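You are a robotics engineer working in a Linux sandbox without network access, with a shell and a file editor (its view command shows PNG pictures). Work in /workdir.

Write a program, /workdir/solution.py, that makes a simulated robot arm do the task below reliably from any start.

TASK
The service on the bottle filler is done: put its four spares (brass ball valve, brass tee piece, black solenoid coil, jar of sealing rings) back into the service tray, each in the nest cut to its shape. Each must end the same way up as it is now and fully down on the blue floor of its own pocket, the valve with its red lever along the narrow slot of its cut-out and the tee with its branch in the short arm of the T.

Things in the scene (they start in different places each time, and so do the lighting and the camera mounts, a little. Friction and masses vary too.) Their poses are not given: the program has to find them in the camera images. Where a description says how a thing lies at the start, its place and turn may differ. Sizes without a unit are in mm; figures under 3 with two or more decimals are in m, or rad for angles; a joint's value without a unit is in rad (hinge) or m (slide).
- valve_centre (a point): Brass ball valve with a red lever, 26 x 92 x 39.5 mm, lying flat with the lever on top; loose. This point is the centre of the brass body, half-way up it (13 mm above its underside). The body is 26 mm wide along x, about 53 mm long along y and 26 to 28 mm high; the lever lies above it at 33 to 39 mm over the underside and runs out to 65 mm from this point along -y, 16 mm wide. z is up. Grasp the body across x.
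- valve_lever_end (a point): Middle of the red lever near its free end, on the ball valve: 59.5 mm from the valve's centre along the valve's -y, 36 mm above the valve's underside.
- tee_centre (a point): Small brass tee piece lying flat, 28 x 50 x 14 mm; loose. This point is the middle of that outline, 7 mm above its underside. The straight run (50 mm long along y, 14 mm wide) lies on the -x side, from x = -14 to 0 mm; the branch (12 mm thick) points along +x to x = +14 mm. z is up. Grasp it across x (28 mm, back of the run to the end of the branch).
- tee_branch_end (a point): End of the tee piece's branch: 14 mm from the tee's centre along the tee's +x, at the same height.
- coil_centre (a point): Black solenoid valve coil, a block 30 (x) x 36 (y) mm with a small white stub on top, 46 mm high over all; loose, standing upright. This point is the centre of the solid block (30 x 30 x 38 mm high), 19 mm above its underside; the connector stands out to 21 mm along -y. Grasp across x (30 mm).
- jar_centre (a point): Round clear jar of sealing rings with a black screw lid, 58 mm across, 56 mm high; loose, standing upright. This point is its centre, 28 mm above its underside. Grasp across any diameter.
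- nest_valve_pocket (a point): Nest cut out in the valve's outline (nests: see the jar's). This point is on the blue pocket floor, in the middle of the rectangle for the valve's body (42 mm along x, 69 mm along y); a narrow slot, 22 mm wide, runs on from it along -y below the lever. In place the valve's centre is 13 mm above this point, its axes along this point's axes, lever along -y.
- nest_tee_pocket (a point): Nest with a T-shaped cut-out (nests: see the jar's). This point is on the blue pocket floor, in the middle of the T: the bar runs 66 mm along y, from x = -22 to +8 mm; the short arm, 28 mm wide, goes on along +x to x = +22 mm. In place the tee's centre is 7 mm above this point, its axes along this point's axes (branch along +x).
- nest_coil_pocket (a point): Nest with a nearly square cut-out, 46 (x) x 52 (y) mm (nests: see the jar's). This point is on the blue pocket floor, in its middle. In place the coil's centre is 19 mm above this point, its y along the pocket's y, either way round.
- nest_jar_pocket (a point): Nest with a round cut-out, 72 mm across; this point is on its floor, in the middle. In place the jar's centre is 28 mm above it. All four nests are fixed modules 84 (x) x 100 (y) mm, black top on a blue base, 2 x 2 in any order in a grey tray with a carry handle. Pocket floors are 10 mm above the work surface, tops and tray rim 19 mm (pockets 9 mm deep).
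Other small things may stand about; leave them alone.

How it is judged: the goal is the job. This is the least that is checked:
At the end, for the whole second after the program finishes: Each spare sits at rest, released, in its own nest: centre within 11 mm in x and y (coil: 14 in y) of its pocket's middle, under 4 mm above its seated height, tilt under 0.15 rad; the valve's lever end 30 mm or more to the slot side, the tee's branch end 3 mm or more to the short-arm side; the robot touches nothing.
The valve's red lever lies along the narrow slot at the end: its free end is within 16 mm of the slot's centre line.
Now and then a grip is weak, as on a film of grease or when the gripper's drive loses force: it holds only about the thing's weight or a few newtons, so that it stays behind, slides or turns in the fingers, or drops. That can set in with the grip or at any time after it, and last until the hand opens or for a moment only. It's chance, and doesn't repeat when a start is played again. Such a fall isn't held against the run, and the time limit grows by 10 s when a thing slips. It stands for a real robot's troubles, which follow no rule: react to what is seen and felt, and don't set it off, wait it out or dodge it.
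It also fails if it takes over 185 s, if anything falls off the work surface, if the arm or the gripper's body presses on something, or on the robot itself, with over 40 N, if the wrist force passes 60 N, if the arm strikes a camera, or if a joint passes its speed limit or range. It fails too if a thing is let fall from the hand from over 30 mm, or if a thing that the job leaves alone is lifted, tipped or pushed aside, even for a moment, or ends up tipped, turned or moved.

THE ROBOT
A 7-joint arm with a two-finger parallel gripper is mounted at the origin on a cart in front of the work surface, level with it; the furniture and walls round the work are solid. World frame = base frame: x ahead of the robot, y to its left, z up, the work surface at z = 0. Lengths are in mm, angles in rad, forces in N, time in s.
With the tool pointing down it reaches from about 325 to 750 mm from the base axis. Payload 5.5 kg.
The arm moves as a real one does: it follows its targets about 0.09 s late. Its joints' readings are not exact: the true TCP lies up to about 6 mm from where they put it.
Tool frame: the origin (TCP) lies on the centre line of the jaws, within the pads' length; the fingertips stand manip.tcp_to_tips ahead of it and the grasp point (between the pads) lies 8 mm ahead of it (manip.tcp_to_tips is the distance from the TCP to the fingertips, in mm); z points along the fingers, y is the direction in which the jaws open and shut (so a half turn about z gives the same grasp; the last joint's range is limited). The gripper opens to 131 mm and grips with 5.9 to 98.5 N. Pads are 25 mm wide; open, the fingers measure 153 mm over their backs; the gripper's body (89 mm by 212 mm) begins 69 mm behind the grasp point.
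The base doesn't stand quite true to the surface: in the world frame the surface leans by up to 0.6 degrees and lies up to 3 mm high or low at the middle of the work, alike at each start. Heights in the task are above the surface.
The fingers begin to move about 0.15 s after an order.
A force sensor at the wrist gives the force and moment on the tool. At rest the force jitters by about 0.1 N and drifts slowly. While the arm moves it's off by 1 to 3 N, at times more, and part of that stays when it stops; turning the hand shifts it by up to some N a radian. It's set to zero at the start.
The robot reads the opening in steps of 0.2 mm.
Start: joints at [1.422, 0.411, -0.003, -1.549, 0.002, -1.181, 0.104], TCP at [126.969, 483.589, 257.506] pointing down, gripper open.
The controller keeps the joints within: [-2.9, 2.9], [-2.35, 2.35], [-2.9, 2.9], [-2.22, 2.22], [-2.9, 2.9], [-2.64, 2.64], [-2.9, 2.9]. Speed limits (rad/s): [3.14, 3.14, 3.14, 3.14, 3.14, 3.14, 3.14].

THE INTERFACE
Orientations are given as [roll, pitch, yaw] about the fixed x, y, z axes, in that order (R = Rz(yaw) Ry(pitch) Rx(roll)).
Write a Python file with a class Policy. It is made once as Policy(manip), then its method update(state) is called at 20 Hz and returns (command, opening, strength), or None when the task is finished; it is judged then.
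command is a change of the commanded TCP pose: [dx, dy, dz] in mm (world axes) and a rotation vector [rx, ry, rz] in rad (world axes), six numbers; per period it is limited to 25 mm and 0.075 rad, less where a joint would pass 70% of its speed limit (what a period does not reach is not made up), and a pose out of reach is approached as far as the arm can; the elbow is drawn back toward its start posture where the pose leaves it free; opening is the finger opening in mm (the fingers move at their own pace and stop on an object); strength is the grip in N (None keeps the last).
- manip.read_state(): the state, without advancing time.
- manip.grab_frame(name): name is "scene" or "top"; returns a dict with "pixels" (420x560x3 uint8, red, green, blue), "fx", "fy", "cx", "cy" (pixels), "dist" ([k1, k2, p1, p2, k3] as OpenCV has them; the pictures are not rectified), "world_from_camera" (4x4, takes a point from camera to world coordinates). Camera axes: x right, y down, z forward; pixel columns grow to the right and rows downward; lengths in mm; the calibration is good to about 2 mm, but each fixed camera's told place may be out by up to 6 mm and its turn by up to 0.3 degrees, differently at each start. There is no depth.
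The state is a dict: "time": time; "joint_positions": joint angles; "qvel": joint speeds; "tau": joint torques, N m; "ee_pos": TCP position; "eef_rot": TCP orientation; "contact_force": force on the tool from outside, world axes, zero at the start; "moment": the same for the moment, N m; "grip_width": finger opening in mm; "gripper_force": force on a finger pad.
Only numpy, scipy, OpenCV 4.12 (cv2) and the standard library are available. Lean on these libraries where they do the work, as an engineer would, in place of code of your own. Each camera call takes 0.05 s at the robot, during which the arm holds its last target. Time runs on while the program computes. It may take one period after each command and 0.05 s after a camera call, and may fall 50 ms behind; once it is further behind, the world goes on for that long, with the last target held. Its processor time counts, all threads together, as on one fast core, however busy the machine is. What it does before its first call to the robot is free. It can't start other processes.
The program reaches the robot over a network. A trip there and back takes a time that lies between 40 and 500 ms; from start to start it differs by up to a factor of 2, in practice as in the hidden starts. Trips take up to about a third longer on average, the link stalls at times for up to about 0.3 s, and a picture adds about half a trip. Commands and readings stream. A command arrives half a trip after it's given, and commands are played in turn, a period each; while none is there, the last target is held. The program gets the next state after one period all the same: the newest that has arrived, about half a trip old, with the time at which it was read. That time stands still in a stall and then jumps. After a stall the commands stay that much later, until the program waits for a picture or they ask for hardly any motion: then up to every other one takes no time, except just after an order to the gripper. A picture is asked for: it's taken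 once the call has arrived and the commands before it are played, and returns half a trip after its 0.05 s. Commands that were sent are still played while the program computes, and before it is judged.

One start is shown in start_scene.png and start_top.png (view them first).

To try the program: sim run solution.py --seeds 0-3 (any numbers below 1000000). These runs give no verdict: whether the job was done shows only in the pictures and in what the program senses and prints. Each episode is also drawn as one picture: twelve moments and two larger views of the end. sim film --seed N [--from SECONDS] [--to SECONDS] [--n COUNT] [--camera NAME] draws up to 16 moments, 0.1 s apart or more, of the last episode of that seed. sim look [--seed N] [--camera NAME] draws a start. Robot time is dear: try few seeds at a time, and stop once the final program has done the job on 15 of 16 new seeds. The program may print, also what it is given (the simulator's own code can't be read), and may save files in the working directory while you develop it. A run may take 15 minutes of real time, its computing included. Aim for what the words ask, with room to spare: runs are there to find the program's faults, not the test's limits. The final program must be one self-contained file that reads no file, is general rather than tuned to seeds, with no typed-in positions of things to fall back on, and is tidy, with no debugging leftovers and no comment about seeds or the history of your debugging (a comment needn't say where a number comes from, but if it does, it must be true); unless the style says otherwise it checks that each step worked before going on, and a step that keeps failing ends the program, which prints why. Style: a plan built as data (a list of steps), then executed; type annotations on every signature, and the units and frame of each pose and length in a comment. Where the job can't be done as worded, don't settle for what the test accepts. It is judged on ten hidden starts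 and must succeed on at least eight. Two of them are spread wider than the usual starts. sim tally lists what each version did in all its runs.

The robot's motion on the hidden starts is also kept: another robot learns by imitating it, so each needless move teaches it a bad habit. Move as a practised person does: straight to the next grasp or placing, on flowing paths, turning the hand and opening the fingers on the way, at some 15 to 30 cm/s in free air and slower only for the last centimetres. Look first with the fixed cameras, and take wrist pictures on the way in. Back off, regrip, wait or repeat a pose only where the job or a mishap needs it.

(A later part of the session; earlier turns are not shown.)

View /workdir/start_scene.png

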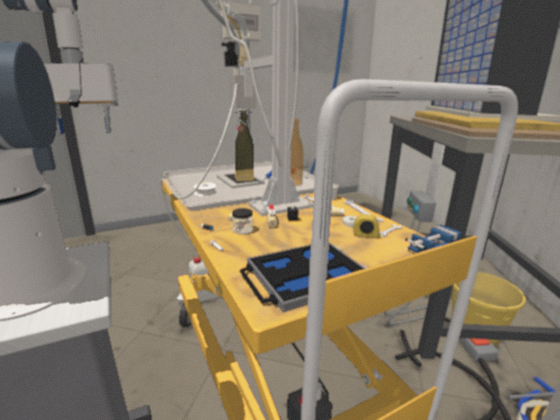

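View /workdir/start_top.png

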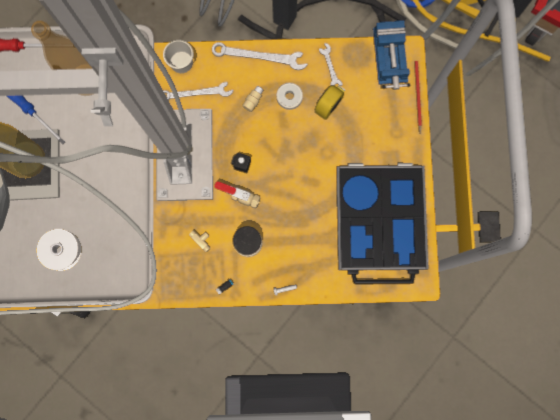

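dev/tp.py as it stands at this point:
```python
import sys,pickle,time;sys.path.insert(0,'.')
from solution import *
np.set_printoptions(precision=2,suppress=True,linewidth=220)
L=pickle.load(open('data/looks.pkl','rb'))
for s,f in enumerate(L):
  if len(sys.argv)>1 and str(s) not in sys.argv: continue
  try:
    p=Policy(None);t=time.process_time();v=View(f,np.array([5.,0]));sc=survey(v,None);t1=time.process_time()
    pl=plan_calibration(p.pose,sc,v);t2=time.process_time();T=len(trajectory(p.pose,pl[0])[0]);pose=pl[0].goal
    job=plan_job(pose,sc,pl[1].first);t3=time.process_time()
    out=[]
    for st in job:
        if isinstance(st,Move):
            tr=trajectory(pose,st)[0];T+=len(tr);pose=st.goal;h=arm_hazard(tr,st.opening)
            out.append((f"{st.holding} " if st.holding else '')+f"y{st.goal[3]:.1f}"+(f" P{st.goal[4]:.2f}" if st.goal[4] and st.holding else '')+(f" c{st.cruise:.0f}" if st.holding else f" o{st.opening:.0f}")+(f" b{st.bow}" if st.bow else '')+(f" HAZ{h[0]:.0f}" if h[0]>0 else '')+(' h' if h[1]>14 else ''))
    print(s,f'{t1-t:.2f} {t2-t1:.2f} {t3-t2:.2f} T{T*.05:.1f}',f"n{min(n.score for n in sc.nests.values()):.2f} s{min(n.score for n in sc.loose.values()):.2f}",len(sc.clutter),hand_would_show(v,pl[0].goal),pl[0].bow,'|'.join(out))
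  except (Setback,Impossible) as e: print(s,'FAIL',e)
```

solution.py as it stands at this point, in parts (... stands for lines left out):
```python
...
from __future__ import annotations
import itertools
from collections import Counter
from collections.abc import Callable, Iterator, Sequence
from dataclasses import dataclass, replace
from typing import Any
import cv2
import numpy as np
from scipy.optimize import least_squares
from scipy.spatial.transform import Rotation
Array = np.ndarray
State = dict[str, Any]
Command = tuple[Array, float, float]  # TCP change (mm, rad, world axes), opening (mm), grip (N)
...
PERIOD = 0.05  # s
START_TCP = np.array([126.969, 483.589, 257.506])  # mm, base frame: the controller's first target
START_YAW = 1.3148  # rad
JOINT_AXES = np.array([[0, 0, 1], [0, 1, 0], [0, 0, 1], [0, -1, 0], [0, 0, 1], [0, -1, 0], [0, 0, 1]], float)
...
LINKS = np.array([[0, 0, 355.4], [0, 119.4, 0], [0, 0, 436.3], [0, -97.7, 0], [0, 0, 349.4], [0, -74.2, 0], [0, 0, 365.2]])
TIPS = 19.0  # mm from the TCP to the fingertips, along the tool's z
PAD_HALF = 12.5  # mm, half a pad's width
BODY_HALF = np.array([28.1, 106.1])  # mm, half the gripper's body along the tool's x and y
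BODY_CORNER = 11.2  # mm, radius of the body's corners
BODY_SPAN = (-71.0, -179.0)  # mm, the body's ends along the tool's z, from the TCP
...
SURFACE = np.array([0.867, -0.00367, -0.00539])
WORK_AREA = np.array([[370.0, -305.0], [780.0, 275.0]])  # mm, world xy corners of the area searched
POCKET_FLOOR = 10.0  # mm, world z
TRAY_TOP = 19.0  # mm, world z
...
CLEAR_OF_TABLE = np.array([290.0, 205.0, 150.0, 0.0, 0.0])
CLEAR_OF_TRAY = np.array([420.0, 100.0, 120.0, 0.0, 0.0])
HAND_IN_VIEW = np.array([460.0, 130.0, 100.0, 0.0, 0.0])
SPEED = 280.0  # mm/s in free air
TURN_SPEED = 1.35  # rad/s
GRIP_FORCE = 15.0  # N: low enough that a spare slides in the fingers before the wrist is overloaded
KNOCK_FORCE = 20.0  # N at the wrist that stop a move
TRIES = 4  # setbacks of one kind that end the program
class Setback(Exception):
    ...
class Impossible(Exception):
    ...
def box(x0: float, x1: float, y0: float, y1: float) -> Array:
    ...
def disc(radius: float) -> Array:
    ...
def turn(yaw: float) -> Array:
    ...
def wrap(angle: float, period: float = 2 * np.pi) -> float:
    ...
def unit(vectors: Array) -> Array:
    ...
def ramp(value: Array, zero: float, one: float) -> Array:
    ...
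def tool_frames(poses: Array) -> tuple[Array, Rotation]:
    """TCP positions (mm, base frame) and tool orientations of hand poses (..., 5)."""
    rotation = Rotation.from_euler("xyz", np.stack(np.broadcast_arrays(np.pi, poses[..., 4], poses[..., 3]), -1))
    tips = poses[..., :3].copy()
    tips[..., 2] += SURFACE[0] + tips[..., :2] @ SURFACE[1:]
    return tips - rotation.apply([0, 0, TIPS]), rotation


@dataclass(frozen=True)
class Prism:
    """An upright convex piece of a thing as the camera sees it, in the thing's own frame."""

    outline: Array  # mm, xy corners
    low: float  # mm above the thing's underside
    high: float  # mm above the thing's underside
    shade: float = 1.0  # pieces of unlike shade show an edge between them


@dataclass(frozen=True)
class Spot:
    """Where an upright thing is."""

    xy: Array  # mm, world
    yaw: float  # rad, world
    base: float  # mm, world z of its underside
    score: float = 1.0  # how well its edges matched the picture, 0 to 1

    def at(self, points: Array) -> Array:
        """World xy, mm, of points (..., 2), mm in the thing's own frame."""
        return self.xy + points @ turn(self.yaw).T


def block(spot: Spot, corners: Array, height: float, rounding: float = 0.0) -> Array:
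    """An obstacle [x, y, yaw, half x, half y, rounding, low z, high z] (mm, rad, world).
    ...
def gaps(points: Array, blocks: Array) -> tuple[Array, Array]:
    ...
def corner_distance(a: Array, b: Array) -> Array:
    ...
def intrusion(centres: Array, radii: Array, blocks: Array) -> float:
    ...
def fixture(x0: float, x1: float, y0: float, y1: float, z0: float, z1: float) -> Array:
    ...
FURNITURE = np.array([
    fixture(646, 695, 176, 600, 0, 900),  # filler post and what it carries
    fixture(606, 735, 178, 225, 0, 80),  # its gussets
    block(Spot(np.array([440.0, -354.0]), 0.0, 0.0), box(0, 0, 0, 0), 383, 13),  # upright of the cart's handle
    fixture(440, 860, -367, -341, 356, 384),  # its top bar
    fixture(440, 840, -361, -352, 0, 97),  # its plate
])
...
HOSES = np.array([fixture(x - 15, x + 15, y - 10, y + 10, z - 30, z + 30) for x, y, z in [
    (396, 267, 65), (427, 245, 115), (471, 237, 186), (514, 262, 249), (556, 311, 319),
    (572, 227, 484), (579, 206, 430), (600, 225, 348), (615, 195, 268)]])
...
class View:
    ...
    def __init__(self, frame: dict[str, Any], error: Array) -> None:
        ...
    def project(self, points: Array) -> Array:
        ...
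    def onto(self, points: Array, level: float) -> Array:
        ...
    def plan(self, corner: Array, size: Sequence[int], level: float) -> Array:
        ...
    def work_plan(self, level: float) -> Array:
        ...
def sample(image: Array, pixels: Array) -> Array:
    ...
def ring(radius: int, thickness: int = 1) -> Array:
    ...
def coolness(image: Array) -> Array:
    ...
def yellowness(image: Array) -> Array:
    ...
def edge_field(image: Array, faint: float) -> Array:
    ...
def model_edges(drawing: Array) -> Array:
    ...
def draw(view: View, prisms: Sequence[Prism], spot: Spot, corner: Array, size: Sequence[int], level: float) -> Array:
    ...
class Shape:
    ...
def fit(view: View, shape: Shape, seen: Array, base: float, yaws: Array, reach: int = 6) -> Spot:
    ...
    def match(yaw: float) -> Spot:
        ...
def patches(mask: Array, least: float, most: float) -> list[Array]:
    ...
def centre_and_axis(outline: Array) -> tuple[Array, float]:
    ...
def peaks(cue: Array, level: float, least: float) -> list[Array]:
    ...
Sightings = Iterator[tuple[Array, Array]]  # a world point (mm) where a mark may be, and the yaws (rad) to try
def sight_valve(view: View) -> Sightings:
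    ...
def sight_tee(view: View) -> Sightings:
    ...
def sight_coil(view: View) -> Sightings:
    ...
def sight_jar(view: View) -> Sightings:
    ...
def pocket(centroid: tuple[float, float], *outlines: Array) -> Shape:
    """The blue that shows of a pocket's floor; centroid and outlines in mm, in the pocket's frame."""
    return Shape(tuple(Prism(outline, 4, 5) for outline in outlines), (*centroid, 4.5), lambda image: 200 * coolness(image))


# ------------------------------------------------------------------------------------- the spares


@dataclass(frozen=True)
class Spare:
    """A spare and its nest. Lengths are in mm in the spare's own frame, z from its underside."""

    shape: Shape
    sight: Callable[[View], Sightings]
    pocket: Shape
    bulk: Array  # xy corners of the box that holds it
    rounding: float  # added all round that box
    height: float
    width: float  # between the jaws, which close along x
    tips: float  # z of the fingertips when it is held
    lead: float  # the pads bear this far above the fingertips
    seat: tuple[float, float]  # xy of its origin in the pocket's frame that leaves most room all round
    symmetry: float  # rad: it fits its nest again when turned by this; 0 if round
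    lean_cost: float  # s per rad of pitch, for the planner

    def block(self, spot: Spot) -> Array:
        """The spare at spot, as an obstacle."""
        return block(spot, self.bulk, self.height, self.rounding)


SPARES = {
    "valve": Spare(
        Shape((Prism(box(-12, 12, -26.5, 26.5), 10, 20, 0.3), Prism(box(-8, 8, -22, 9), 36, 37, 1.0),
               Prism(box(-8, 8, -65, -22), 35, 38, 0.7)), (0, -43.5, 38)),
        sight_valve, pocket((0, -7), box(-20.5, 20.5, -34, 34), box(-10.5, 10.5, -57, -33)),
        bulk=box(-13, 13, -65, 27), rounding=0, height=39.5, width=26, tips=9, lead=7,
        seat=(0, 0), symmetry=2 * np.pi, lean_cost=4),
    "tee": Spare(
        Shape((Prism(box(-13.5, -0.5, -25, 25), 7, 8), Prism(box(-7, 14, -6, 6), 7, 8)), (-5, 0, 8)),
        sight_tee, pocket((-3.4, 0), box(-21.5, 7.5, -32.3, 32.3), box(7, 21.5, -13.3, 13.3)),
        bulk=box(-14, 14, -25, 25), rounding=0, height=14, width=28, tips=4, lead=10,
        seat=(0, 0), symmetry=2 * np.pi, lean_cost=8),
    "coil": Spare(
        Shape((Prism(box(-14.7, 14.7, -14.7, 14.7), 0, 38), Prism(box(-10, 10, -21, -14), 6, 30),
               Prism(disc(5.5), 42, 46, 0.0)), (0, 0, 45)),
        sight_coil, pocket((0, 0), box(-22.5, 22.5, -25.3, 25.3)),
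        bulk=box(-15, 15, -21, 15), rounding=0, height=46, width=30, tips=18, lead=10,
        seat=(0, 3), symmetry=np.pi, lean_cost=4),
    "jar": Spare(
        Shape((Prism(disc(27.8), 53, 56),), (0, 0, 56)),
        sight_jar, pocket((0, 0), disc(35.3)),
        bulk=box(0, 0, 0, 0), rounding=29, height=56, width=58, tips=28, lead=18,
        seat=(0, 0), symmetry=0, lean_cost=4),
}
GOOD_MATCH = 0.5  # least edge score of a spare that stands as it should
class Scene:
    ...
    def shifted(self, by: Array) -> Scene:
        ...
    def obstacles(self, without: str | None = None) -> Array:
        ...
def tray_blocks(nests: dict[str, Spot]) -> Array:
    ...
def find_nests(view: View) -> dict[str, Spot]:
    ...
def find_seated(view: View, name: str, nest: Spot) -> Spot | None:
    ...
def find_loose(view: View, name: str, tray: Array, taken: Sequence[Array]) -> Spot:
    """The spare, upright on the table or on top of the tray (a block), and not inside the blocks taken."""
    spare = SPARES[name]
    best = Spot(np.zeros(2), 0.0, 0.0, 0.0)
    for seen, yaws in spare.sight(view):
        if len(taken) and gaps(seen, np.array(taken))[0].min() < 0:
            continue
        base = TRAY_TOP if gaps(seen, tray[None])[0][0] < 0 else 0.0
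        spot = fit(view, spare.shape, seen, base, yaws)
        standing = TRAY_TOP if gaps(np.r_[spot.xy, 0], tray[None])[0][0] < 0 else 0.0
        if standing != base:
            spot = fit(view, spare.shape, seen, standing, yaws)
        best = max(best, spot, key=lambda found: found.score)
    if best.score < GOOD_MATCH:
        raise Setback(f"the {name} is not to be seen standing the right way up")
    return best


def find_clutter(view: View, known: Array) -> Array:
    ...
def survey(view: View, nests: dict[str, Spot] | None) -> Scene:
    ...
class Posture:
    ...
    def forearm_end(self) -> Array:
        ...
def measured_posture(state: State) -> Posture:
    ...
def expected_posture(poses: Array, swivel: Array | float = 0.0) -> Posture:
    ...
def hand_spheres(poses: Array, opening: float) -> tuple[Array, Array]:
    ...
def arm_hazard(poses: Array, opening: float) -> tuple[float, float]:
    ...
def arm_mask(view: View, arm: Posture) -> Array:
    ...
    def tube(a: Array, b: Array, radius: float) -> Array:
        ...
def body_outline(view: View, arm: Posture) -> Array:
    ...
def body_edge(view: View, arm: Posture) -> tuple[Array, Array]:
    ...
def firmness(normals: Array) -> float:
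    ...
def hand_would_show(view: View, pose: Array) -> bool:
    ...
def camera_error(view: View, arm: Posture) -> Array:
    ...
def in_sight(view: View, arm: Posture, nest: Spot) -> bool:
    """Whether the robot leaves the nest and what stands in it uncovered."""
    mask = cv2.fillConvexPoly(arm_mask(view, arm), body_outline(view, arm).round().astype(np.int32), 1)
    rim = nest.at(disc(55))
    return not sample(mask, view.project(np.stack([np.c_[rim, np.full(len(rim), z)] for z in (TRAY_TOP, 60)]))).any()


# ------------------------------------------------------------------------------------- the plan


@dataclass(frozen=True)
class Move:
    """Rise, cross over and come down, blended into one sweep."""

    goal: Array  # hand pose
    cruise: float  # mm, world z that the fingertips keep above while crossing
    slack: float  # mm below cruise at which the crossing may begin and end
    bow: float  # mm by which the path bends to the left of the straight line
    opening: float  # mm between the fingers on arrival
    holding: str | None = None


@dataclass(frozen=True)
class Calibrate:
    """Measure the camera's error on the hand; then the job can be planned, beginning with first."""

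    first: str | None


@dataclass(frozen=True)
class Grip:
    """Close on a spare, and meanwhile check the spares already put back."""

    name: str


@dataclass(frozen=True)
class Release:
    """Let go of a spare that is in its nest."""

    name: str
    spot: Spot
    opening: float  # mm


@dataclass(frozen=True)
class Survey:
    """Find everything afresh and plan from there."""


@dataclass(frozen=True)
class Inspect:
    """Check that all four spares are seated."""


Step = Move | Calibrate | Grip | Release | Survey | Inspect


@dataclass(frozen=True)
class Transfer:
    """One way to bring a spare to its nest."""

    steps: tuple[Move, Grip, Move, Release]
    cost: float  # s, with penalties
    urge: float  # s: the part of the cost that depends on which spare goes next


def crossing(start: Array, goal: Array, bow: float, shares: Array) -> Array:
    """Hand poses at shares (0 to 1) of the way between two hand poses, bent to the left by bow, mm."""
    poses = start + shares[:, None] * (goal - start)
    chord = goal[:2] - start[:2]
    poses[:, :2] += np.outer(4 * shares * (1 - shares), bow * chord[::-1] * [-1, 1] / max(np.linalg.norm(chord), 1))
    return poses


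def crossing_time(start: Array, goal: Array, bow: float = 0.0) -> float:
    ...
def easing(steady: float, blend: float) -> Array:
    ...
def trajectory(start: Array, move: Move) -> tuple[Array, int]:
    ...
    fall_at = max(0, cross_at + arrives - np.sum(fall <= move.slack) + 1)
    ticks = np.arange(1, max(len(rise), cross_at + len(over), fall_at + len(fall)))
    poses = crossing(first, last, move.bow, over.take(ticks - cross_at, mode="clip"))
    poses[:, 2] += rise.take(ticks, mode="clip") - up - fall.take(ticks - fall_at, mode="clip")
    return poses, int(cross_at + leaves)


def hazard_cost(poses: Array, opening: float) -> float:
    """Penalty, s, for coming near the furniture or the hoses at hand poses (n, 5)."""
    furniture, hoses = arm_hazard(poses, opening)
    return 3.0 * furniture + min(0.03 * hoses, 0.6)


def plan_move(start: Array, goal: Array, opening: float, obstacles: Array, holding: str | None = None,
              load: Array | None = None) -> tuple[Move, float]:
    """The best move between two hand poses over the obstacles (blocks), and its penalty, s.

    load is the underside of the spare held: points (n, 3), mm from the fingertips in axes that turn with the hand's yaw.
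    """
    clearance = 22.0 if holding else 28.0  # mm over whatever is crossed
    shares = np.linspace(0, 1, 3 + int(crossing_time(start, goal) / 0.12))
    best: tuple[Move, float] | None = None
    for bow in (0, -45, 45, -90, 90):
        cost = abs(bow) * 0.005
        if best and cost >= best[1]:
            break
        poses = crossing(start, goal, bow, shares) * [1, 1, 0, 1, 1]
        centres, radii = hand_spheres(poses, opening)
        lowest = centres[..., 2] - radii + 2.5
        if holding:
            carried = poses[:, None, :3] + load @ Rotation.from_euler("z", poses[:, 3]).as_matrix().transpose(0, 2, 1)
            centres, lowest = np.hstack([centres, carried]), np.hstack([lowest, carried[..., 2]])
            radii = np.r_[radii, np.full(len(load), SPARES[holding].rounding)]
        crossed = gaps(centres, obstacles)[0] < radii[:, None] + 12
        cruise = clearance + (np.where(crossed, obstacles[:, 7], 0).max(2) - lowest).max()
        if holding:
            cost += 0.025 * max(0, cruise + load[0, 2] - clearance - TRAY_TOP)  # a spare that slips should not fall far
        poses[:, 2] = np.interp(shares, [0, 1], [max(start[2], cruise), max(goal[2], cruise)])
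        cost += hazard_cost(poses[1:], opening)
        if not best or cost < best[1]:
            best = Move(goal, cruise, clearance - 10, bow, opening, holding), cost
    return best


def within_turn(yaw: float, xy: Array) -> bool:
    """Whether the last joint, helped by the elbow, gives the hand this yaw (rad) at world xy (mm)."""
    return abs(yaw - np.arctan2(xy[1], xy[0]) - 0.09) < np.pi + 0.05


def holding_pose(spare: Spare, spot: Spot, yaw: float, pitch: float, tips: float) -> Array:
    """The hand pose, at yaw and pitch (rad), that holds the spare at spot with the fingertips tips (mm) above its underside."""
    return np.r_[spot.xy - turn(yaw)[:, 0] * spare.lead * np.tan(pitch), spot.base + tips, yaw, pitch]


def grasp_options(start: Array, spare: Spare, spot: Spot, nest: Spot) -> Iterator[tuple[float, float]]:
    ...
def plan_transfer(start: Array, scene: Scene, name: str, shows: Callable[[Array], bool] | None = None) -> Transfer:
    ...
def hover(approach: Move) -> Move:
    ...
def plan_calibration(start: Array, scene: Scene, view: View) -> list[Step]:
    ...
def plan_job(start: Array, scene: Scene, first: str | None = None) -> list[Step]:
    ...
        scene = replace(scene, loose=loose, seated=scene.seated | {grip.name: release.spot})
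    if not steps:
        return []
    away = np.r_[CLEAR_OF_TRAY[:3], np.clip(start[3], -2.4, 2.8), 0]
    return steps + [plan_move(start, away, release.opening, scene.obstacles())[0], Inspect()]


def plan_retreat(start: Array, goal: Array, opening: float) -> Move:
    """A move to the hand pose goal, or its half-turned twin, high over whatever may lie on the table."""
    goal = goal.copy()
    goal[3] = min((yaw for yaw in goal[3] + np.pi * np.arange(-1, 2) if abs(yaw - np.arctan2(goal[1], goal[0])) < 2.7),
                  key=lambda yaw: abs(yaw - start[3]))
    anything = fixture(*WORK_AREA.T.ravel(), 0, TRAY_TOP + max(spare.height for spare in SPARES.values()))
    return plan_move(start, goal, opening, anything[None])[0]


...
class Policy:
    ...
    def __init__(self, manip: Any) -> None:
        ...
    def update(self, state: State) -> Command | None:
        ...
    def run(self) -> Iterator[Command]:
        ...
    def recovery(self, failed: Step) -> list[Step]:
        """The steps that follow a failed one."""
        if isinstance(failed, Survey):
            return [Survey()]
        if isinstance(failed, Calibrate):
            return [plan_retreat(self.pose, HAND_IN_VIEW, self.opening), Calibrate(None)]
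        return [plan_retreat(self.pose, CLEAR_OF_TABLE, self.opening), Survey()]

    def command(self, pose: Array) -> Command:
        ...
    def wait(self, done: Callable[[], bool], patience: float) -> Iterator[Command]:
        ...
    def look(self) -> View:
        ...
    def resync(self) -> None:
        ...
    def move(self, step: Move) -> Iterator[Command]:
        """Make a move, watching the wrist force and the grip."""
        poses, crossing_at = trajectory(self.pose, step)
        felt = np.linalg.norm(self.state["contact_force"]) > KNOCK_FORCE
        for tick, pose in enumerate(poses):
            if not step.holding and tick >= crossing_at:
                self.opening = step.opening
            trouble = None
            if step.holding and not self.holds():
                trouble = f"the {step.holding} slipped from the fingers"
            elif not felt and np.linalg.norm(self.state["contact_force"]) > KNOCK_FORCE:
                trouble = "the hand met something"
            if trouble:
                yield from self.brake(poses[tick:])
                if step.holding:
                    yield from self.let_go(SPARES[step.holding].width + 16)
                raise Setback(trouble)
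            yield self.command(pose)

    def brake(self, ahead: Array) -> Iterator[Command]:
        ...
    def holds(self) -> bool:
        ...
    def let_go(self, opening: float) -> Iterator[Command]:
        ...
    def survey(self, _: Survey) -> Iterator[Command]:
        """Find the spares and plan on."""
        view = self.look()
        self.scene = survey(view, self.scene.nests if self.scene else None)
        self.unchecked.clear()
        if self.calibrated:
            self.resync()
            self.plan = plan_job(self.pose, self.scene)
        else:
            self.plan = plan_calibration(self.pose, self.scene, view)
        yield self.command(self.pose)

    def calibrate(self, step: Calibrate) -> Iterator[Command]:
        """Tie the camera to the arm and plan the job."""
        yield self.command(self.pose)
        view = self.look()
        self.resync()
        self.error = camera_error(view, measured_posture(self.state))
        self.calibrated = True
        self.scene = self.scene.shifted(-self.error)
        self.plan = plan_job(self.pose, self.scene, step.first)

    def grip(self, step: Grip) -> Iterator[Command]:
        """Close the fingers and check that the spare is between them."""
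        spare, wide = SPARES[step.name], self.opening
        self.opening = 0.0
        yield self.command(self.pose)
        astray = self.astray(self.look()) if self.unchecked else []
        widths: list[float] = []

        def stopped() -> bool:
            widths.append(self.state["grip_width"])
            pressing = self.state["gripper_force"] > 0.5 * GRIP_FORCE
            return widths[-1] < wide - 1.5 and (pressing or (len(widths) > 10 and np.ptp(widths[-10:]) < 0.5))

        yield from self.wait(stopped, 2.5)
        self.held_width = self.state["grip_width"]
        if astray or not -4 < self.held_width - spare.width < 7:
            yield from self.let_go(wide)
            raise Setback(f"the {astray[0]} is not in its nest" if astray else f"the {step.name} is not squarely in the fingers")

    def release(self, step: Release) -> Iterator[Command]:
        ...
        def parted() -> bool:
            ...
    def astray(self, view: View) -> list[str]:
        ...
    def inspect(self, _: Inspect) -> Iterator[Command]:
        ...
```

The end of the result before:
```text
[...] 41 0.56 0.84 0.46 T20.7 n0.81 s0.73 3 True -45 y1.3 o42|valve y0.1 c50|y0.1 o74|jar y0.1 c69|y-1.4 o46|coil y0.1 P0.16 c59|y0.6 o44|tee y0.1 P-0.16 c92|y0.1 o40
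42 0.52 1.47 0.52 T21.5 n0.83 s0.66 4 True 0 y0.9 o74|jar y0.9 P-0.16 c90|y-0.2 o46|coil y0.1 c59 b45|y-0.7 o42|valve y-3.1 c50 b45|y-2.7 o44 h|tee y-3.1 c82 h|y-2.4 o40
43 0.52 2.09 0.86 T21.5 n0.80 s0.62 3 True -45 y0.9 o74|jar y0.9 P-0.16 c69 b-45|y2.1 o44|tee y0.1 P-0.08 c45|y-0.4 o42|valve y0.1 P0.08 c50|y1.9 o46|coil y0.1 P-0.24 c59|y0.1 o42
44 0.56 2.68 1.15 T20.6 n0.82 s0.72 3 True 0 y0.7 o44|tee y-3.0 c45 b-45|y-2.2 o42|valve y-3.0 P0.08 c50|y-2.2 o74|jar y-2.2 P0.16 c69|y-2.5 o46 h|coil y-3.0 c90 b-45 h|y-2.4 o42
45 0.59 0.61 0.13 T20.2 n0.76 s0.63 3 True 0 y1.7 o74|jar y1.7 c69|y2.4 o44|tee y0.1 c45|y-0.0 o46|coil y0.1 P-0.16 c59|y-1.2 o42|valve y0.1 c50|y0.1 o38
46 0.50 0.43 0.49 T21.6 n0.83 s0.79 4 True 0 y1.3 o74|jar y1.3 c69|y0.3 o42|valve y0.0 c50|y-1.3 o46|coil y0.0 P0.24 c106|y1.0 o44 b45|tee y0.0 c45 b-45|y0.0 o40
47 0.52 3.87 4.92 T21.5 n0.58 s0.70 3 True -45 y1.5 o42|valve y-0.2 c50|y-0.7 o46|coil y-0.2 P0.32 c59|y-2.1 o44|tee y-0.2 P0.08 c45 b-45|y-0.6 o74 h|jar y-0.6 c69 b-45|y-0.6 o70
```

```bash
cd /workdir; python3 - <<'E'
s=open('solution.py').read()
def rep(a,b,n=1):
    global s
    assert s.count(a)==n,(a,s.count(a)); s=s.replace(a,b)
def between(a,b,new):
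    global s
    i=s.index(a);j=s.index(b,i);s=s[:i]+new+s[j:]
rep('''@dataclass(frozen=True)
class Spare:''','''@dataclass(frozen=True)
class Grasp:
    """A way to hold a spare, in the spare's own frame."""

    yaw: float  # rad, of the hand: pi/2 closes the jaws along x, 0 along y
    point: tuple[float, float]  # mm, xy midway between the pads
    width: float  # mm between the jaws


@dataclass(frozen=True)
class Spare:''')
rep("    width: float  # between the jaws, which close along x\n","    grasps: tuple[Grasp, ...]  # the first is the usual one; a second serves where the hand has no room for that\n")
rep("    lean_cost: float  # s per rad of pitch, for the planner\n","")
rep("width=26, tips=9, lead=7,\n        seat=(0, 0), symmetry=2 * np.pi, lean_cost=4)","tips=9, lead=7, seat=(0, 0), symmetry=2 * np.pi,\n        grasps=(Grasp(np.pi / 2, (0, 0), 26),))")
rep("width=28, tips=4, lead=10,\n        seat=(0, 0), symmetry=2 * np.pi, lean_cost=8)","tips=4, lead=10, seat=(0, 0), symmetry=2 * np.pi,\n        grasps=(Grasp(np.pi / 2, (0, 0), 28), Grasp(0, (-7, 0), 50)))")
rep("width=30, tips=18, lead=10,\n        seat=(0, 3), symmetry=np.pi, lean_cost=4)","tips=18, lead=10, seat=(0, 3), symmetry=np.pi,\n        grasps=(Grasp(np.pi / 2, (0, 0), 30), Grasp(0, (0, -3), 36)))")
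rep("width=58, tips=28, lead=18,\n        seat=(0, 0), symmetry=0, lean_cost=4)","tips=28, lead=18, seat=(0, 0), symmetry=0,\n        grasps=(Grasp(0, (0, 0), 58),))")
rep('''        best = max(best, spot, key=lambda found: found.score)
''','''        best = max(best, spot, key=lambda found: found.score)
        if best.score > GOOD_MATCH + 0.12:
            break
''')
rep('''    """Measure the camera's error on the hand; then the job can be planned, beginning with first."""

    first: str | None
''','''    """Measure the camera's error on the hand, then plan the job for the spares in this order."""

    order: tuple[str, ...]
''')
rep('''put back."""

    name: str
''','''put back."""

    name: str
    width: float  # mm between the jaws
''')
between("    cost: float  # s, with penalties\n","\n\ndef crossing(",'''    cost: float  # s, with penalties
    hazard: float  # mm by which the robot's margin reaches into the furniture
''')
between("def hazard_cost(","def plan_move(","")
rep('''tuple[Move, float]:
    """The best move between two hand poses over the obstacles (blocks), and its penalty, s.''','''tuple[Move, float, float]:
    """The best move between two hand poses over the obstacles (blocks), its penalty (s) and its hazard (mm).''')
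rep("    best: tuple[Move, float] | None = None","    best: tuple[Move, float, float] | None = None")
rep("        cost = abs(bow) * 0.005\n","        cost = abs(bow) * 0.007\n")
rep('''        cost += hazard_cost(poses[1:], opening)
        if not best or cost < best[1]:
            best = Move(goal, cruise, clearance - 10, bow, opening, holding), cost
''','''        hazard, hoses = arm_hazard(poses[1:], opening)
        cost += HAZARD_COST * hazard + min(0.02 * hoses, 0.6)
        if not best or cost < best[1]:
            best = Move(goal, cruise, clearance - 10, bow, opening, holding), cost, hazard
''')
rep('''cost += 0.025 * max(0, cruise + load[0, 2] - clearance - TRAY_TOP)  # a spare that slips should not fall far''','''cost += HEIGHT_COST * max(0, cruise + load[0, 2] - clearance - TRAY_TOP)''')
rep('''TRIES = 4''','''HAZARD_COST = 3.0  # s per mm by which the robot's margin reaches into the furniture
HEIGHT_COST = 0.025  # s per mm that a spare is carried higher than the tray calls for
TRIES = 4''')
between("def holding_pose(","def plan_retreat(",'''def holding_pose(spare: Spare, grasp: Grasp, spot: Spot, yaw: float, pitch: float) -> Array:
    """The hand pose, at yaw and pitch (rad), that holds the spare at spot."""
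    tips = max(spare.tips, tip_droop(pitch) + 2.5)
    xy = spot.at(np.array(grasp.point)) - turn(yaw)[:, 0] * spare.lead * np.tan(pitch)
    return np.r_[xy, spot.base + tips, yaw, pitch]


def tip_droop(pitch: float) -> float:
    """How far, mm, a fingertip's corner hangs below its middle at this pitch, rad."""
    return PAD_HALF * abs(np.sin(pitch))


def grasp_options(start: Array, spare: Spare, spot: Spot, nest: Spot) -> list[tuple[float, Grasp, float, float, float]]:
    """Cost (s), grasp, hand yaws for taking and for putting down, and pitch (rad) of each way to move a spare, cheapest first."""
    options = []
    for rank, grasp in enumerate(spare.grasps):
        if spare.symmetry:
            takes = spot.yaw + grasp.yaw + np.pi * np.arange(-2, 3)
            turns = wrap(nest.yaw - spot.yaw, spare.symmetry) + spare.symmetry * np.arange(-1, 2)
        else:
            takes, turns = start[3] + np.arange(-7, 8) * 0.4, np.zeros(1)
        for take, by in itertools.product(takes, turns):
            twists = abs(np.array([take, take + by]) - [np.arctan2(at.xy[1], at.xy[0]) + 0.09 for at in (spot, nest)])
            if twists.max() > np.pi + 0.05:  # beyond the last joint's range, even with the elbow's help
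                continue
            above = np.r_[spot.xy, 0, take, 0]
            cost = crossing_time(start, above) + crossing_time(above, np.r_[nest.xy, 0, take + by, 0])
            cost += 0.3 * (abs(take - start[3]) + abs(by)) + 0.7 * np.maximum(twists - 2.0, 0).sum() + 5.0 * rank
            options += [(cost + 8 * abs(pitch) + 30 * pitch**2, grasp, take, take + by, pitch) for pitch in np.arange(-6, 7) * 0.08]
    return sorted(options, key=lambda option: option[0])


def finger_room(pick: Array, grasp: Grasp, obstacles: Array) -> tuple[float, float]:
    """Penalty (s) for obstacles (blocks) that crowd the hand at the hand pose pick, and the opening (mm) that suits."""
    choices = []
    for gap, price in ((8, 0.0), (6, 0.3), (4, 0.9)):
        depth = intrusion(*hand_spheres(pick[None], grasp.width + 2 * gap), obstacles)
        choices.append((price + depth, grasp.width + 2 * gap))
        if depth == 0:
            break
    return min(choices)


def plan_transfer(start: Array, scene: Scene, name: str, shows: Callable[[Array], bool] | None = None) -> Transfer:
    """A cheap way from the hand pose start to bring one spare to its nest.

    If shows is given, grasps are preferred above which it holds for the hand pose.
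    """
    spare, spot, nest = SPARES[name], scene.loose[name], scene.nests[name]
    everything, others = scene.obstacles(), scene.obstacles(without=name)
    best: Transfer | None = None
    safe_ways = 0
    for cost, grasp, take, put, pitch in grasp_options(start, spare, spot, nest):
        limit = best.cost if best else np.inf
        if cost >= limit or safe_ways == 4:
            break
        seat = replace(nest, yaw=spot.yaw + put - take)
        seat = replace(seat, xy=seat.at(np.array(spare.seat)))
        pick, place = holding_pose(spare, grasp, spot, take, pitch), holding_pose(spare, grasp, seat, put, pitch)
        place[2] = max(place[2] + 0.7, TRAY_TOP + 1.2 + tip_droop(pitch))  # the fingers are too thick to enter the pocket
        ends_hazard = arm_hazard(np.array([pick, place]), grasp.width)[0]
        if ends_hazard > 8 or cost + HAZARD_COST * ends_hazard >= limit:
            continue
        crowding, opening = finger_room(pick, grasp, others[others[:, 7] > spot.base])
        cost += crowding + intrusion(*hand_spheres(place[None], grasp.width + 12), others[1:])
        if cost >= limit:
            continue
        underside = spot.at(np.vstack([spare.bulk, (spare.bulk + np.roll(spare.bulk, 1, 0)) / 2]))
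        load = np.c_[(underside - pick[:2]) @ turn(take), np.full(len(underside), spot.base - pick[2])]
        approach, approach_cost, approach_hazard = plan_move(start, pick, opening, everything)
        carry, carry_cost, carry_hazard = plan_move(pick, place, grasp.width, others, name, load)
        cost += approach_cost + carry_cost + HAZARD_COST * ends_hazard
        hazard = max(ends_hazard, approach_hazard, carry_hazard)
        if shows and cost < limit and not shows(hover(approach).goal):
            cost += 1.5
        safe_ways += hazard <= ends_hazard and crowding < 1
        if cost < limit:
            best = Transfer((approach, Grip(name, grasp.width), carry, Release(name, seat, grasp.width + 12)), cost, hazard)
    if best is None or best.hazard > 8:
        raise Impossible(f"the {name} cannot be moved without striking the furniture")
    return best


def rank_orders(start: Array, scene: Scene) -> list[tuple[str, ...]]:
    """All orders of the loose spares, best first: short ways, little to carry them over, room for the fingers."""

    def hindrance(name: str, other: str, where: Spot) -> float:
        spare, spot, obstacle = SPARES[name], scene.loose[name], SPARES[other].block(where)[None]
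        route = np.linspace(np.r_[spot.xy, 0], np.r_[scene.nests[name].xy, 0], 20)
        crossed = gaps(route, obstacle)[0].min() < 45
        grasp = spare.grasps[0]
        pick = holding_pose(spare, grasp, spot, spot.yaw + grasp.yaw, 0)
        crowding = finger_room(pick, grasp, obstacle)[0] if spare.symmetry else 0
        return crowding + crossed * HEIGHT_COST * max(0, obstacle[0, 7] - TRAY_TOP)

    pairs = list(itertools.permutations(scene.loose, 2))
    if_loose = {(name, other): hindrance(name, other, scene.loose[other]) for name, other in pairs}
    if_seated = {(name, other): hindrance(name, other, scene.nests[other]) for name, other in pairs}

    def cost(order: tuple[str, ...]) -> float:
        origins = [start[:2]] + [scene.nests[name].xy for name in order]
        travel = sum(np.linalg.norm(scene.loose[name].xy - origin) for name, origin in zip(order, origins)) / SPEED
        return travel + sum(if_loose[early, late] + if_seated[late, early] for early, late in itertools.combinations(order, 2))

    return sorted(itertools.permutations(scene.loose), key=cost)


def hover(approach: Move) -> Move:
    """The approach, cut short above its goal."""
    return replace(approach, goal=np.r_[approach.goal[:2], approach.cruise, approach.goal[3:]])


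def plan_calibration(start: Array, scene: Scene, view: View) -> list[Step]:
    """Go to above the first spare, one over which the camera will see the hand, and look at the hand there."""
    orders = rank_orders(start, scene)
    for first in dict.fromkeys(order[0] for order in orders):
        approach = hover(plan_transfer(start, scene, first, lambda pose: hand_would_show(view, pose)).steps[0])
        if hand_would_show(view, approach.goal):
            return [approach, Calibrate(next(order for order in orders if order[0] == first))]
    return [plan_retreat(start, HAND_IN_VIEW, 80), Calibrate(orders[0])]


def plan_job(start: Array, scene: Scene, order: Sequence[str]) -> list[Step]:
    """All steps from the hand pose start to the end of the job, with the loose spares in this order."""
    steps: list[Step] = []
    for name in order:
        approach, grip, carry, release = plan_transfer(start, scene, name).steps
        steps += [approach, grip, carry, release]
        start = carry.goal
        loose = {other: spot for other, spot in scene.loose.items() if other != name}
        scene = replace(scene, loose=loose, seated=scene.seated | {name: release.spot})
    if steps:
        away = np.r_[CLEAR_OF_TRAY[:3], np.clip(start[3], -2.4, 2.8), 0]
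        steps += [plan_move(start, away, steps[-1].opening, scene.obstacles())[0], Inspect()]
    return steps


''')
between("def within_turn(","def holding_pose(","")
rep("Calibrate(None)]","failed]")
rep("plan_job(self.pose, self.scene)\n","plan_job(self.pose, self.scene, rank_orders(self.pose, self.scene)[0])\n")
rep("step.first)","step.order)")
rep("self.let_go(SPARES[step.holding].width + 16)","self.let_go(step.opening + 16)")
rep("spare, wide = SPARES[step.name], self.opening","wide = self.opening")
rep("self.held_width - spare.width","self.held_width - step.width")
open('solution.py','w').write(s)
E
sed -i 's/pl\[1\].first/pl[1].order/; s/+(f" c{st.cruise:.0f}" if/+(f" w{st.opening:.0f} c{st.cruise:.0f}" if/' dev/tp.py; python3 dev/tp.py
cat > dev/tf.py <<'E'
import sys,pickle,time;sys.path.insert(0,'.')
from solution import *
rng=np.random.default_rng(0)
for name in SPARES:
    bad=[];pit=[];ts=[];alt=0
    for i in range(150):
        xy=rng.uniform([600,20],[720,100]);yaw=rng.uniform(-3.14,3.14)
        ty=-1.57+rng.uniform(-.3,.3);c=rng.uniform([520,-205],[600,-125]);o=rng.permutation([[-42,-50],[42,-50],[-42,50],[42,50]])
        nests={n:Spot(c+turn(ty)@(k+np.array([0,10.6*(n=='valve')])),ty,10.) for n,k in zip(SPARES,o)}
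        sc=Scene(nests,{name:Spot(xy,yaw,0.)},{},np.zeros((0,8)))
        t=time.process_time()
        try:
            T=plan_transfer(np.r_[c,40,0,0],sc,name);pit.append(abs(T.steps[0].goal[4]));alt+=T.steps[1].width!=SPARES[name].grasps[0].width
        except Impossible: bad.append(np.r_[xy,yaw].round(1).tolist())
        ts.append(time.process_time()-t)
    print(name,len(bad),bad,'alt',alt,np.bincount((np.array(pit)/.08).round().astype(int)),'time',np.mean(ts),max(ts))
E
python3 dev/tf.py
```

```text
0 0.49 0.02 0.03 T20.4 n0.73 s0.80 3 True -45 y0.6 o46|coil y-0.2 w30 c59|y-1.0 o44|tee y-3.3 P0.16 w28 c45|y-2.1 o74 h|jar y-2.1 w58 c69 h|y-0.7 o42|valve y-0.2 w26 c50|y-0.2 o38
1 0.40 0.05 0.09 T22.2 n0.77 s0.68 3 True 0 y0.5 o74 h|jar y0.5 w58 c69 b-45|y0.9 o46 h|coil y0.2 w30 c59 b45 h|y-2.2 o44 HAZ0|tee y0.2 w28 c45 b45 HAZ0|y-0.8 o42|valve y-3.0 w26 c55|y-2.4 o38
2 0.40 0.02 0.04 T22.7 n0.80 s0.66 3 True 0 y0.1 o42 h|valve y-3.3 w26 c50 h|y-1.6 o46|coil y-0.2 w30 c59 b-45|y-0.6 o44 h|tee y-3.3 w28 c45 h|y-2.1 o74|jar y-2.1 P0.08 w58 c69|y-2.1 o70
3 0.47 0.09 0.11 T21.2 n0.77 s0.61 3 True 0 y-0.3 o42|valve y0.0 w26 c50|y0.0 o74|jar y0.0 w58 c69|y1.1 o44 h|tee y0.0 w28 c45 h|y-0.8 o46 h|coil y0.0 P0.08 w30 c90 h|y0.0 o42
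4 0.44 0.01 0.08 T20.4 n0.67 s0.66 4 True 0 y1.3 o74|jar y1.3 w58 c69|y1.7 o46|coil y-0.2 P-0.08 w30 c59|y-1.8 o42 h|valve y-0.2 w26 c50 b45 HAZ1 h|y0.3 o44|tee y-0.2 w28 c45|y-0.2 o40
5 0.47 0.02 0.03 T21.7 n0.68 s0.68 4 True 0 y-1.0 o42 h|valve y-0.1 w26 c50|y-0.1 o74|jar y-0.1 w58 c69|y-0.0 o44|tee y-3.2 w28 c45|y-0.4 o46|coil y-0.1 P0.24 w30 c59|y-0.1 o42
6 0.46 0.02 0.07 T21.7 n0.85 s0.72 4 True 0 y0.1 o46 h|coil y-0.1 w30 c59 h|y0.1 o42|valve y-3.2 P-0.16 w26 c87|y-2.0 o74|jar y-2.0 w58 c69|y-2.6 o44|tee y-3.2 w28 c82|y-2.4 o40
7 0.46 0.07 0.09 T21.9 n0.83 s0.64 3 True 0 y0.9 o74 h|jar y0.9 w58 c90 b-45 h|y1.3 o52|coil y1.5 P-0.16 w36 c59|y2.4 o42|valve y-0.1 w26 c50|y0.8 o44|tee y3.0 w28 c45|y2.8 o40
8 0.44 0.02 0.02 T19.4 n0.68 s0.79 4 True 0 y0.0 o46 h|coil y0.1 w30 c59 b-45 h|y0.1 o74|jar y0.1 w58 c69|y-1.1 o42|valve y0.1 w26 c50|y1.2 o44|tee y0.1 w28 c45|y0.1 o40
9 0.45 0.06 0.09 T20.2 n0.68 s0.72 4 True 0 y-0.3 o44 h|tee y0.1 w28 c66 b-45 h|y-1.3 o42|valve y0.1 w26 c50|y-1.2 o46|coil y0.1 w30 c59|y0.1 o74 h|jar y0.1 w58 c69 b-45 h|y0.1 o70
10 0.46 0.04 0.05 T21.4 n0.86 s0.63 2 True 0 y1.3 o74|jar y1.3 w58 c69 b-45|y0.7 o42|valve y-0.1 w26 c50|y-0.4 o44|tee y-3.3 w28 c45|y-2.4 o46|coil y-3.3 P0.24 w30 c90|y-2.4 o42
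11 0.42 0.03 0.10 T21.1 n0.70 s0.73 3 True 0 y0.9 o74|jar y0.9 w58 c69|y1.5 o66|tee y-1.8 P-0.08 w50 c45|y0.2 o46 h|coil y-0.2 w30 c62 b-45 h|y0.3 o42|valve y-0.2 P-0.08 w26 c50|y-0.2 o38
12 0.45 0.12 0.05 T21.7 n0.68 s0.75 4 True 0 y0.8 o44 h|tee y-0.1 w28 c66 h|y-1.2 o46|coil y-0.1 w30 c59 b-90|y0.4 o42|valve y-3.3 w26 c55|y-2.1 o74|jar y-2.1 w58 c69|y-2.1 o70
13 0.43 0.02 0.06 T21.2 n0.87 s0.75 3 True 0 y-1.2 o44|tee y-0.1 w28 c45 b-45|y-2.5 o38 h|valve y-0.1 w26 c50 h|y-0.1 o74|jar y-0.1 w58 c69|y-1.8 o46|coil y-0.1 P0.24 w30 c59|y-0.1 o42
14 0.48 0.18 0.04 T22.8 n0.77 s0.68 3 True -90 y2.4 o42|valve y0.1 P-0.24 w26 c50 b45|y-2.2 o44|tee y0.1 w28 c45 b45|y0.1 o74|jar y0.1 w58 c69|y-0.9 o46|coil y0.1 w30 c59|y0.1 o42
15 0.45 0.02 0.08 T19.3 n0.83 s0.65 3 True 0 y1.3 o74|jar y1.3 w58 c69|y1.4 o44|tee y-0.2 w28 c45|y-1.1 o46|coil y-0.2 P0.24 w30 c59 b-45|y-0.2 o42|valve y-0.2 w26 c50|y-0.2 o38
16 0.46 0.02 0.07 T21.1 n0.67 s0.67 4 True 0 y-1.0 o46|coil y-0.1 w30 c59|y1.2 o66|tee y-1.6 P-0.24 w50 c46|y-1.5 o42 b45|valve y-3.2 w26 c50|y-2.0 o74 h|jar y-2.0 w58 c69 h|y-2.0 o70
17 0.43 0.06 0.06 T20.2 n0.94 s0.70 2 True 0 y0.9 o74|jar y0.9 w58 c69 b-90|y-0.1 o46|coil y-0.1 w30 c59|y0.8 o44|tee y-0.1 P-0.24 w28 c46|y-0.3 o42|valve y-3.2 w26 c50|y-2.4 o38
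18 0.49 0.14 0.06 T20.0 n0.63 s0.78 3 True 0 y-0.9 o46|coil y-0.2 w30 c59 b-45|y-0.2 o74|jar y-0.2 w58 c69|y0.8 o44|tee y3.0 P-0.16 w28 c45|y2.2 o42 h|valve y3.0 w26 c50 h|y2.8 o38
19 0.49 0.05 0.08 T20.6 n0.67 s0.59 2 True 0 y0.2 o44 h|tee y-0.2 w28 c72 h|y-1.0 o74|jar y-1.0 P0.16 w58 c69|y1.3 o42|valve y-0.2 w26 c50|y0.6 o46|coil y-0.2 w30 c59|y-0.2 o42
20 0.45 0.10 0.10 T21.1 n0.91 s0.71 3 True 0 y1.3 o74|jar y1.3 w58 c69 b-90|y0.6 o46|coil y-0.0 w30 c59 b-90|y0.3 o44|tee y0.0 w28 c45|y-0.6 o42|valve y-3.1 P0.48 w26 c50|y-2.4 o38 HAZ56
21 0.43 0.04 0.02 T18.7 n0.86 s0.71 2 True 0 y-1.1 o44|tee y-0.2 w28 c45|y-1.4 o42|valve y-0.2 w26 c50|y-0.3 o46 h|coil y-0.2 w30 c59 h|y-0.2 o74|jar y-0.2 w58 c69|y-0.2 o70
22 0.46 0.17 0.07 T22.7 n0.69 s0.68 4 True 0 y-0.2 o46 h|coil y0.1 w30 c80 h|y0.1 o74|jar y0.1 w58 c69|y-0.2 o44|tee y-3.1 w28 c82|y-0.3 o42|valve y0.1 w26 c50|y0.1 o38
23 0.50 0.16 0.12 T20.5 n0.89 s0.73 3 True 0 y1.8 o66|tee y1.4 P-0.24 w50 c67|y0.4 o46|coil y-0.2 w30 c59|y-0.2 o74 h|jar y-0.2 w58 c69 b-90 h|y-0.8 o42|valve y-0.2 w26 c50|y-0.2 o38
24 0.40 0.08 0.06 T20.8 n0.82 s0.67 4 True 0 y1.8 o52|coil y1.6 w36 c80 b-45|y2.5 o42|valve y-0.0 w26 c50|y0.8 o44|tee y-0.0 w28 c45|y-0.0 o74 h|jar y-0.0 w58 c69 h|y-0.0 o70
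25 0.41 0.10 0.04 T21.4 n0.95 s0.68 3 True 0 y0.1 o74 h|jar y0.1 P-0.08 w58 c69 h|y1.3 o44|tee y-0.0 w28 c45|y1.2 o46|coil y-0.0 w30 c64|y-0.9 o42|valve y-3.2 w26 c55 b-45|y-2.4 o38
26 0.44 0.22 0.05 T19.8 n0.87 s0.69 3 True 0 y-2.3 o34 h|valve y0.1 w26 c50 b-90 h|y0.1 o74|jar y0.1 w58 c69|y0.8 o44|tee y0.1 P-0.08 w28 c45|y0.6 o46|coil y0.1 w30 c59|y0.1 o42
27 0.48 0.04 0.07 T21.5 n0.77 s0.66 3 True 0 y0.2 o44 h|tee y-0.1 w28 c66 h|y-0.2 o46|coil y-0.1 w30 c59|y-0.1 o74 h|jar y-0.1 w58 c69 h|y-0.2 o42 h|valve y-3.2 w26 c50 h|y-2.4 o38
28 0.47 0.06 0.08 T23.5 n0.74 s0.67 4 True 0 y0.5 o42|valve y-3.3 w26 c87|y-0.7 o44|tee y-0.2 w28 c45 b-45|y1.3 o46|coil y-0.2 w30 c59 b-90|y-0.2 o74|jar y-0.2 w58 c69|y-0.2 o70
29 0.48 0.02 0.05 T21.4 n0.64 s0.63 3 True -90 y-0.0 o44|tee y-0.1 w28 c45|y-0.1 o74|jar y-0.1 w58 c69|y1.3 o46|coil y-0.1 P-0.08 w30 c59|y-0.5 o42|valve y-3.2 w26 c50 b45 h|y-2.4 o38
30 0.49 0.07 0.06 T21.4 n0.82 s0.65 3 True 0 y-1.0 o44|tee y0.0 w28 c45|y-1.4 o46|coil y0.0 w30 c64|y1.3 o42|valve y0.0 w26 c55 h|y0.4 o74|jar y0.4 w58 c69|y0.4 o70
31 0.43 0.05 0.10 T23.3 n0.80 s0.68 4 True 0 y0.9 o74|jar y0.9 w58 c69 b-90|y0.3 o44|tee y-3.2 P-0.24 w28 c46 b90|y-0.3 o46|coil y-0.0 w30 c59|y-1.8 o42 h|valve y-0.0 w26 c87 h|y-0.0 o38
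32 0.39 0.04 0.05 T23.2 n0.76 s0.74 4 True 0 y1.3 o74|jar y1.3 w58 c69 b-45|y-2.1 o42|valve y-0.1 w26 c50|y0.2 o44 h|tee y-0.1 w28 c45 h|y-0.5 o46 h|coil y-0.1 w30 c64 h|y-0.1 o42
33 0.47 0.02 0.07 T21.8 n0.60 s0.79 4 True 0 y1.3 o74|jar y1.3 w58 c69|y-0.3 o46 h|coil y-0.1 w30 c59 h|y1.1 o44|tee y-0.1 P-0.16 w28 c45|y1.9 o42 h|valve y-0.1 w26 c55 b-45 h|y-0.1 o38
34 0.45 0.03 0.02 T20.1 n0.92 s0.78 3 True 0 y1.3 o74|jar y1.3 w58 c69 b-45|y1.7 o46|coil y0.0 w30 c59|y1.3 o42|valve y0.0 w26 c50|y-0.8 o44|tee y0.0 w28 c45 h|y0.0 o40
35 0.41 0.06 0.07 T21.1 n0.92 s0.66 2 True 0 y1.3 o44 h|tee y0.2 w28 c66 h|y0.2 o74|jar y0.2 w58 c74 b-45|y0.8 o46|coil y0.2 P-0.24 w30 c59|y-1.6 o42|valve y0.2 w26 c50|y0.2 o38
36 0.41 0.05 0.06 T19.7 n0.80 s0.65 4 True 0 y-1.3 o42 h|valve y-0.0 w26 c50 b45 h|y-1.5 o44|tee y-0.0 w28 c45 b-45|y-0.8 o46|coil y-0.0 P0.24 w30 c59|y-0.0 o74|jar y-0.0 w58 c69|y-0.0 o70
37 0.43 0.04 0.07 T21.1 n0.67 s0.64 4 True 0 y-1.6 o44|tee y0.1 w28 c45 b-45|y-0.4 o42|valve y-3.1 w26 c50|y-0.9 o46|coil y0.1 w30 c59|y1.3 o74|jar y1.3 P-0.16 w58 c69|y1.3 o70
38 0.45 0.08 0.08 T22.6 n0.73 s0.67 4 True 0 y1.7 o74 h|jar y1.7 w58 c90 h|y2.7 o44 HAZ0|tee y0.0 w28 c45|y0.2 o42|valve y-3.1 w26 c50|y-1.4 o46|coil y0.0 w30 c59|y0.0 o42
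39 0.53 0.05 0.05 T24.6 n0.69 s0.56 4 True 0 y0.9 o74 h|jar y0.9 w58 c69 h|y0.2 o44|tee y-3.2 w28 c45|y-0.0 o46 h|coil y-0.1 w30 c59 h|y-0.8 o42 h|valve y-3.2 w26 c50 h|y-2.4 o38
40 0.53 0.11 0.07 T22.7 n0.73 s0.62 3 True -45 y-1.2 o46|coil y-0.2 w30 c59|y1.5 o42|valve y-0.2 w26 c50 b45|y2.1 o44 h|tee y-0.2 w28 c45 h|y-0.2 o74 h|jar y-0.2 w58 c69 h|y-0.2 o70
41 0.40 0.01 0.10 T20.6 n0.81 s0.73 3 True 0 y1.3 o42|valve y0.1 w26 c50|y0.1 o74|jar y0.1 w58 c69|y-1.4 o46 h|coil y0.1 P-0.16 w30 c59 h|y0.6 o44 h|tee y0.1 w28 c92 h|y0.1 o40
42 0.45 0.06 0.05 T21.1 n0.83 s0.66 4 True 0 y1.3 o74 h|jar y1.3 w58 c90 h|y2.4 o42|valve y0.1 w26 c50|y0.4 o44 h|tee y0.1 w28 c45 h|y-0.2 o46|coil y0.1 w30 c59 b-45|y0.1 o42
43 0.49 0.06 0.14 T22.1 n0.80 s0.62 3 True 0 y0.9 o74|jar y0.9 w58 c69 b-90|y-0.4 o42|valve y0.1 P0.08 w26 c50|y-1.3 o46 h|coil y0.1 w30 c59 h|y-1.0 o44 h|tee y-3.0 w28 c76 h|y-2.4 o40
44 0.45 0.02 0.10 T20.5 n0.82 s0.72 3 True 0 y0.7 o44|tee y-3.0 w28 c45 b-45|y-2.2 o42|valve y-3.0 P0.08 w26 c50|y-2.2 o74 h|jar y-2.2 w58 c69 h|y-2.5 o46 h|coil y-3.0 w30 c90 h|y-2.4 o42
45 0.37 0.03 0.02 T22.5 n0.76 s0.63 3 True 0 y1.7 o74|jar y1.7 w58 c69|y-1.2 o42|valve y0.1 w26 c50|y-0.8 o44|tee y-3.0 w28 c45|y-0.0 o46|coil y0.1 P-0.16 w30 c59|y0.1 o42
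46 0.42 0.08 0.04 T20.9 n0.83 s0.79 4 True 0 y1.9 o46|coil y0.0 P0.16 w30 c59 b45 h|y0.0 o74|jar y0.0 w58 c69|y1.0 o44|tee y0.0 w28 c45 b-45|y0.3 o42|valve y0.0 w26 c55|y0.0 o38
47 0.40 0.01 0.08 T21.2 n0.58 s0.70 3 True 0 y1.5 o42|valve y-0.2 w26 c50|y-2.1 o44|tee y-0.2 P0.08 w28 c45 b-45|y-0.7 o46 h|coil y-0.2 w30 c59 b-45 h|y-0.2 o74 h|jar y-0.2 w58 c69 h|y-0.2 o70
valve 12 [[649.8, 78.8, 1.3], [705.6, 85.0, 1.1], [685.0, 83.1, 1.9], [698.5, 98.5, 2.2], [694.7, 64.5, -1.7], [628.7, 85.7, 0.5], [700.4, 80.6, 1.2], [718.4, 85.4, -2.4], [697.1, 92.6, 1.6], [712.8, 70.3, -1.7], [611.4, 97.7, 1.0], [690.6, 75.1, 1.2]] alt 0 [ 2 31 49 40 13  2  1] time 0.017792122253333334 0.15019886699999985
tee 0 [] alt 16 [ 7 47 46 42  7  0  1] time 0.0175397714 0.07333605900000073
coil 0 [] alt 19 [ 3 38 49 53  6  1] time 0.01991518303999994 0.09363665600000015
jar 0 [] alt 0 [11 59 44 34  0  2] time 0.047931026560000034 0.1377168520000005
```

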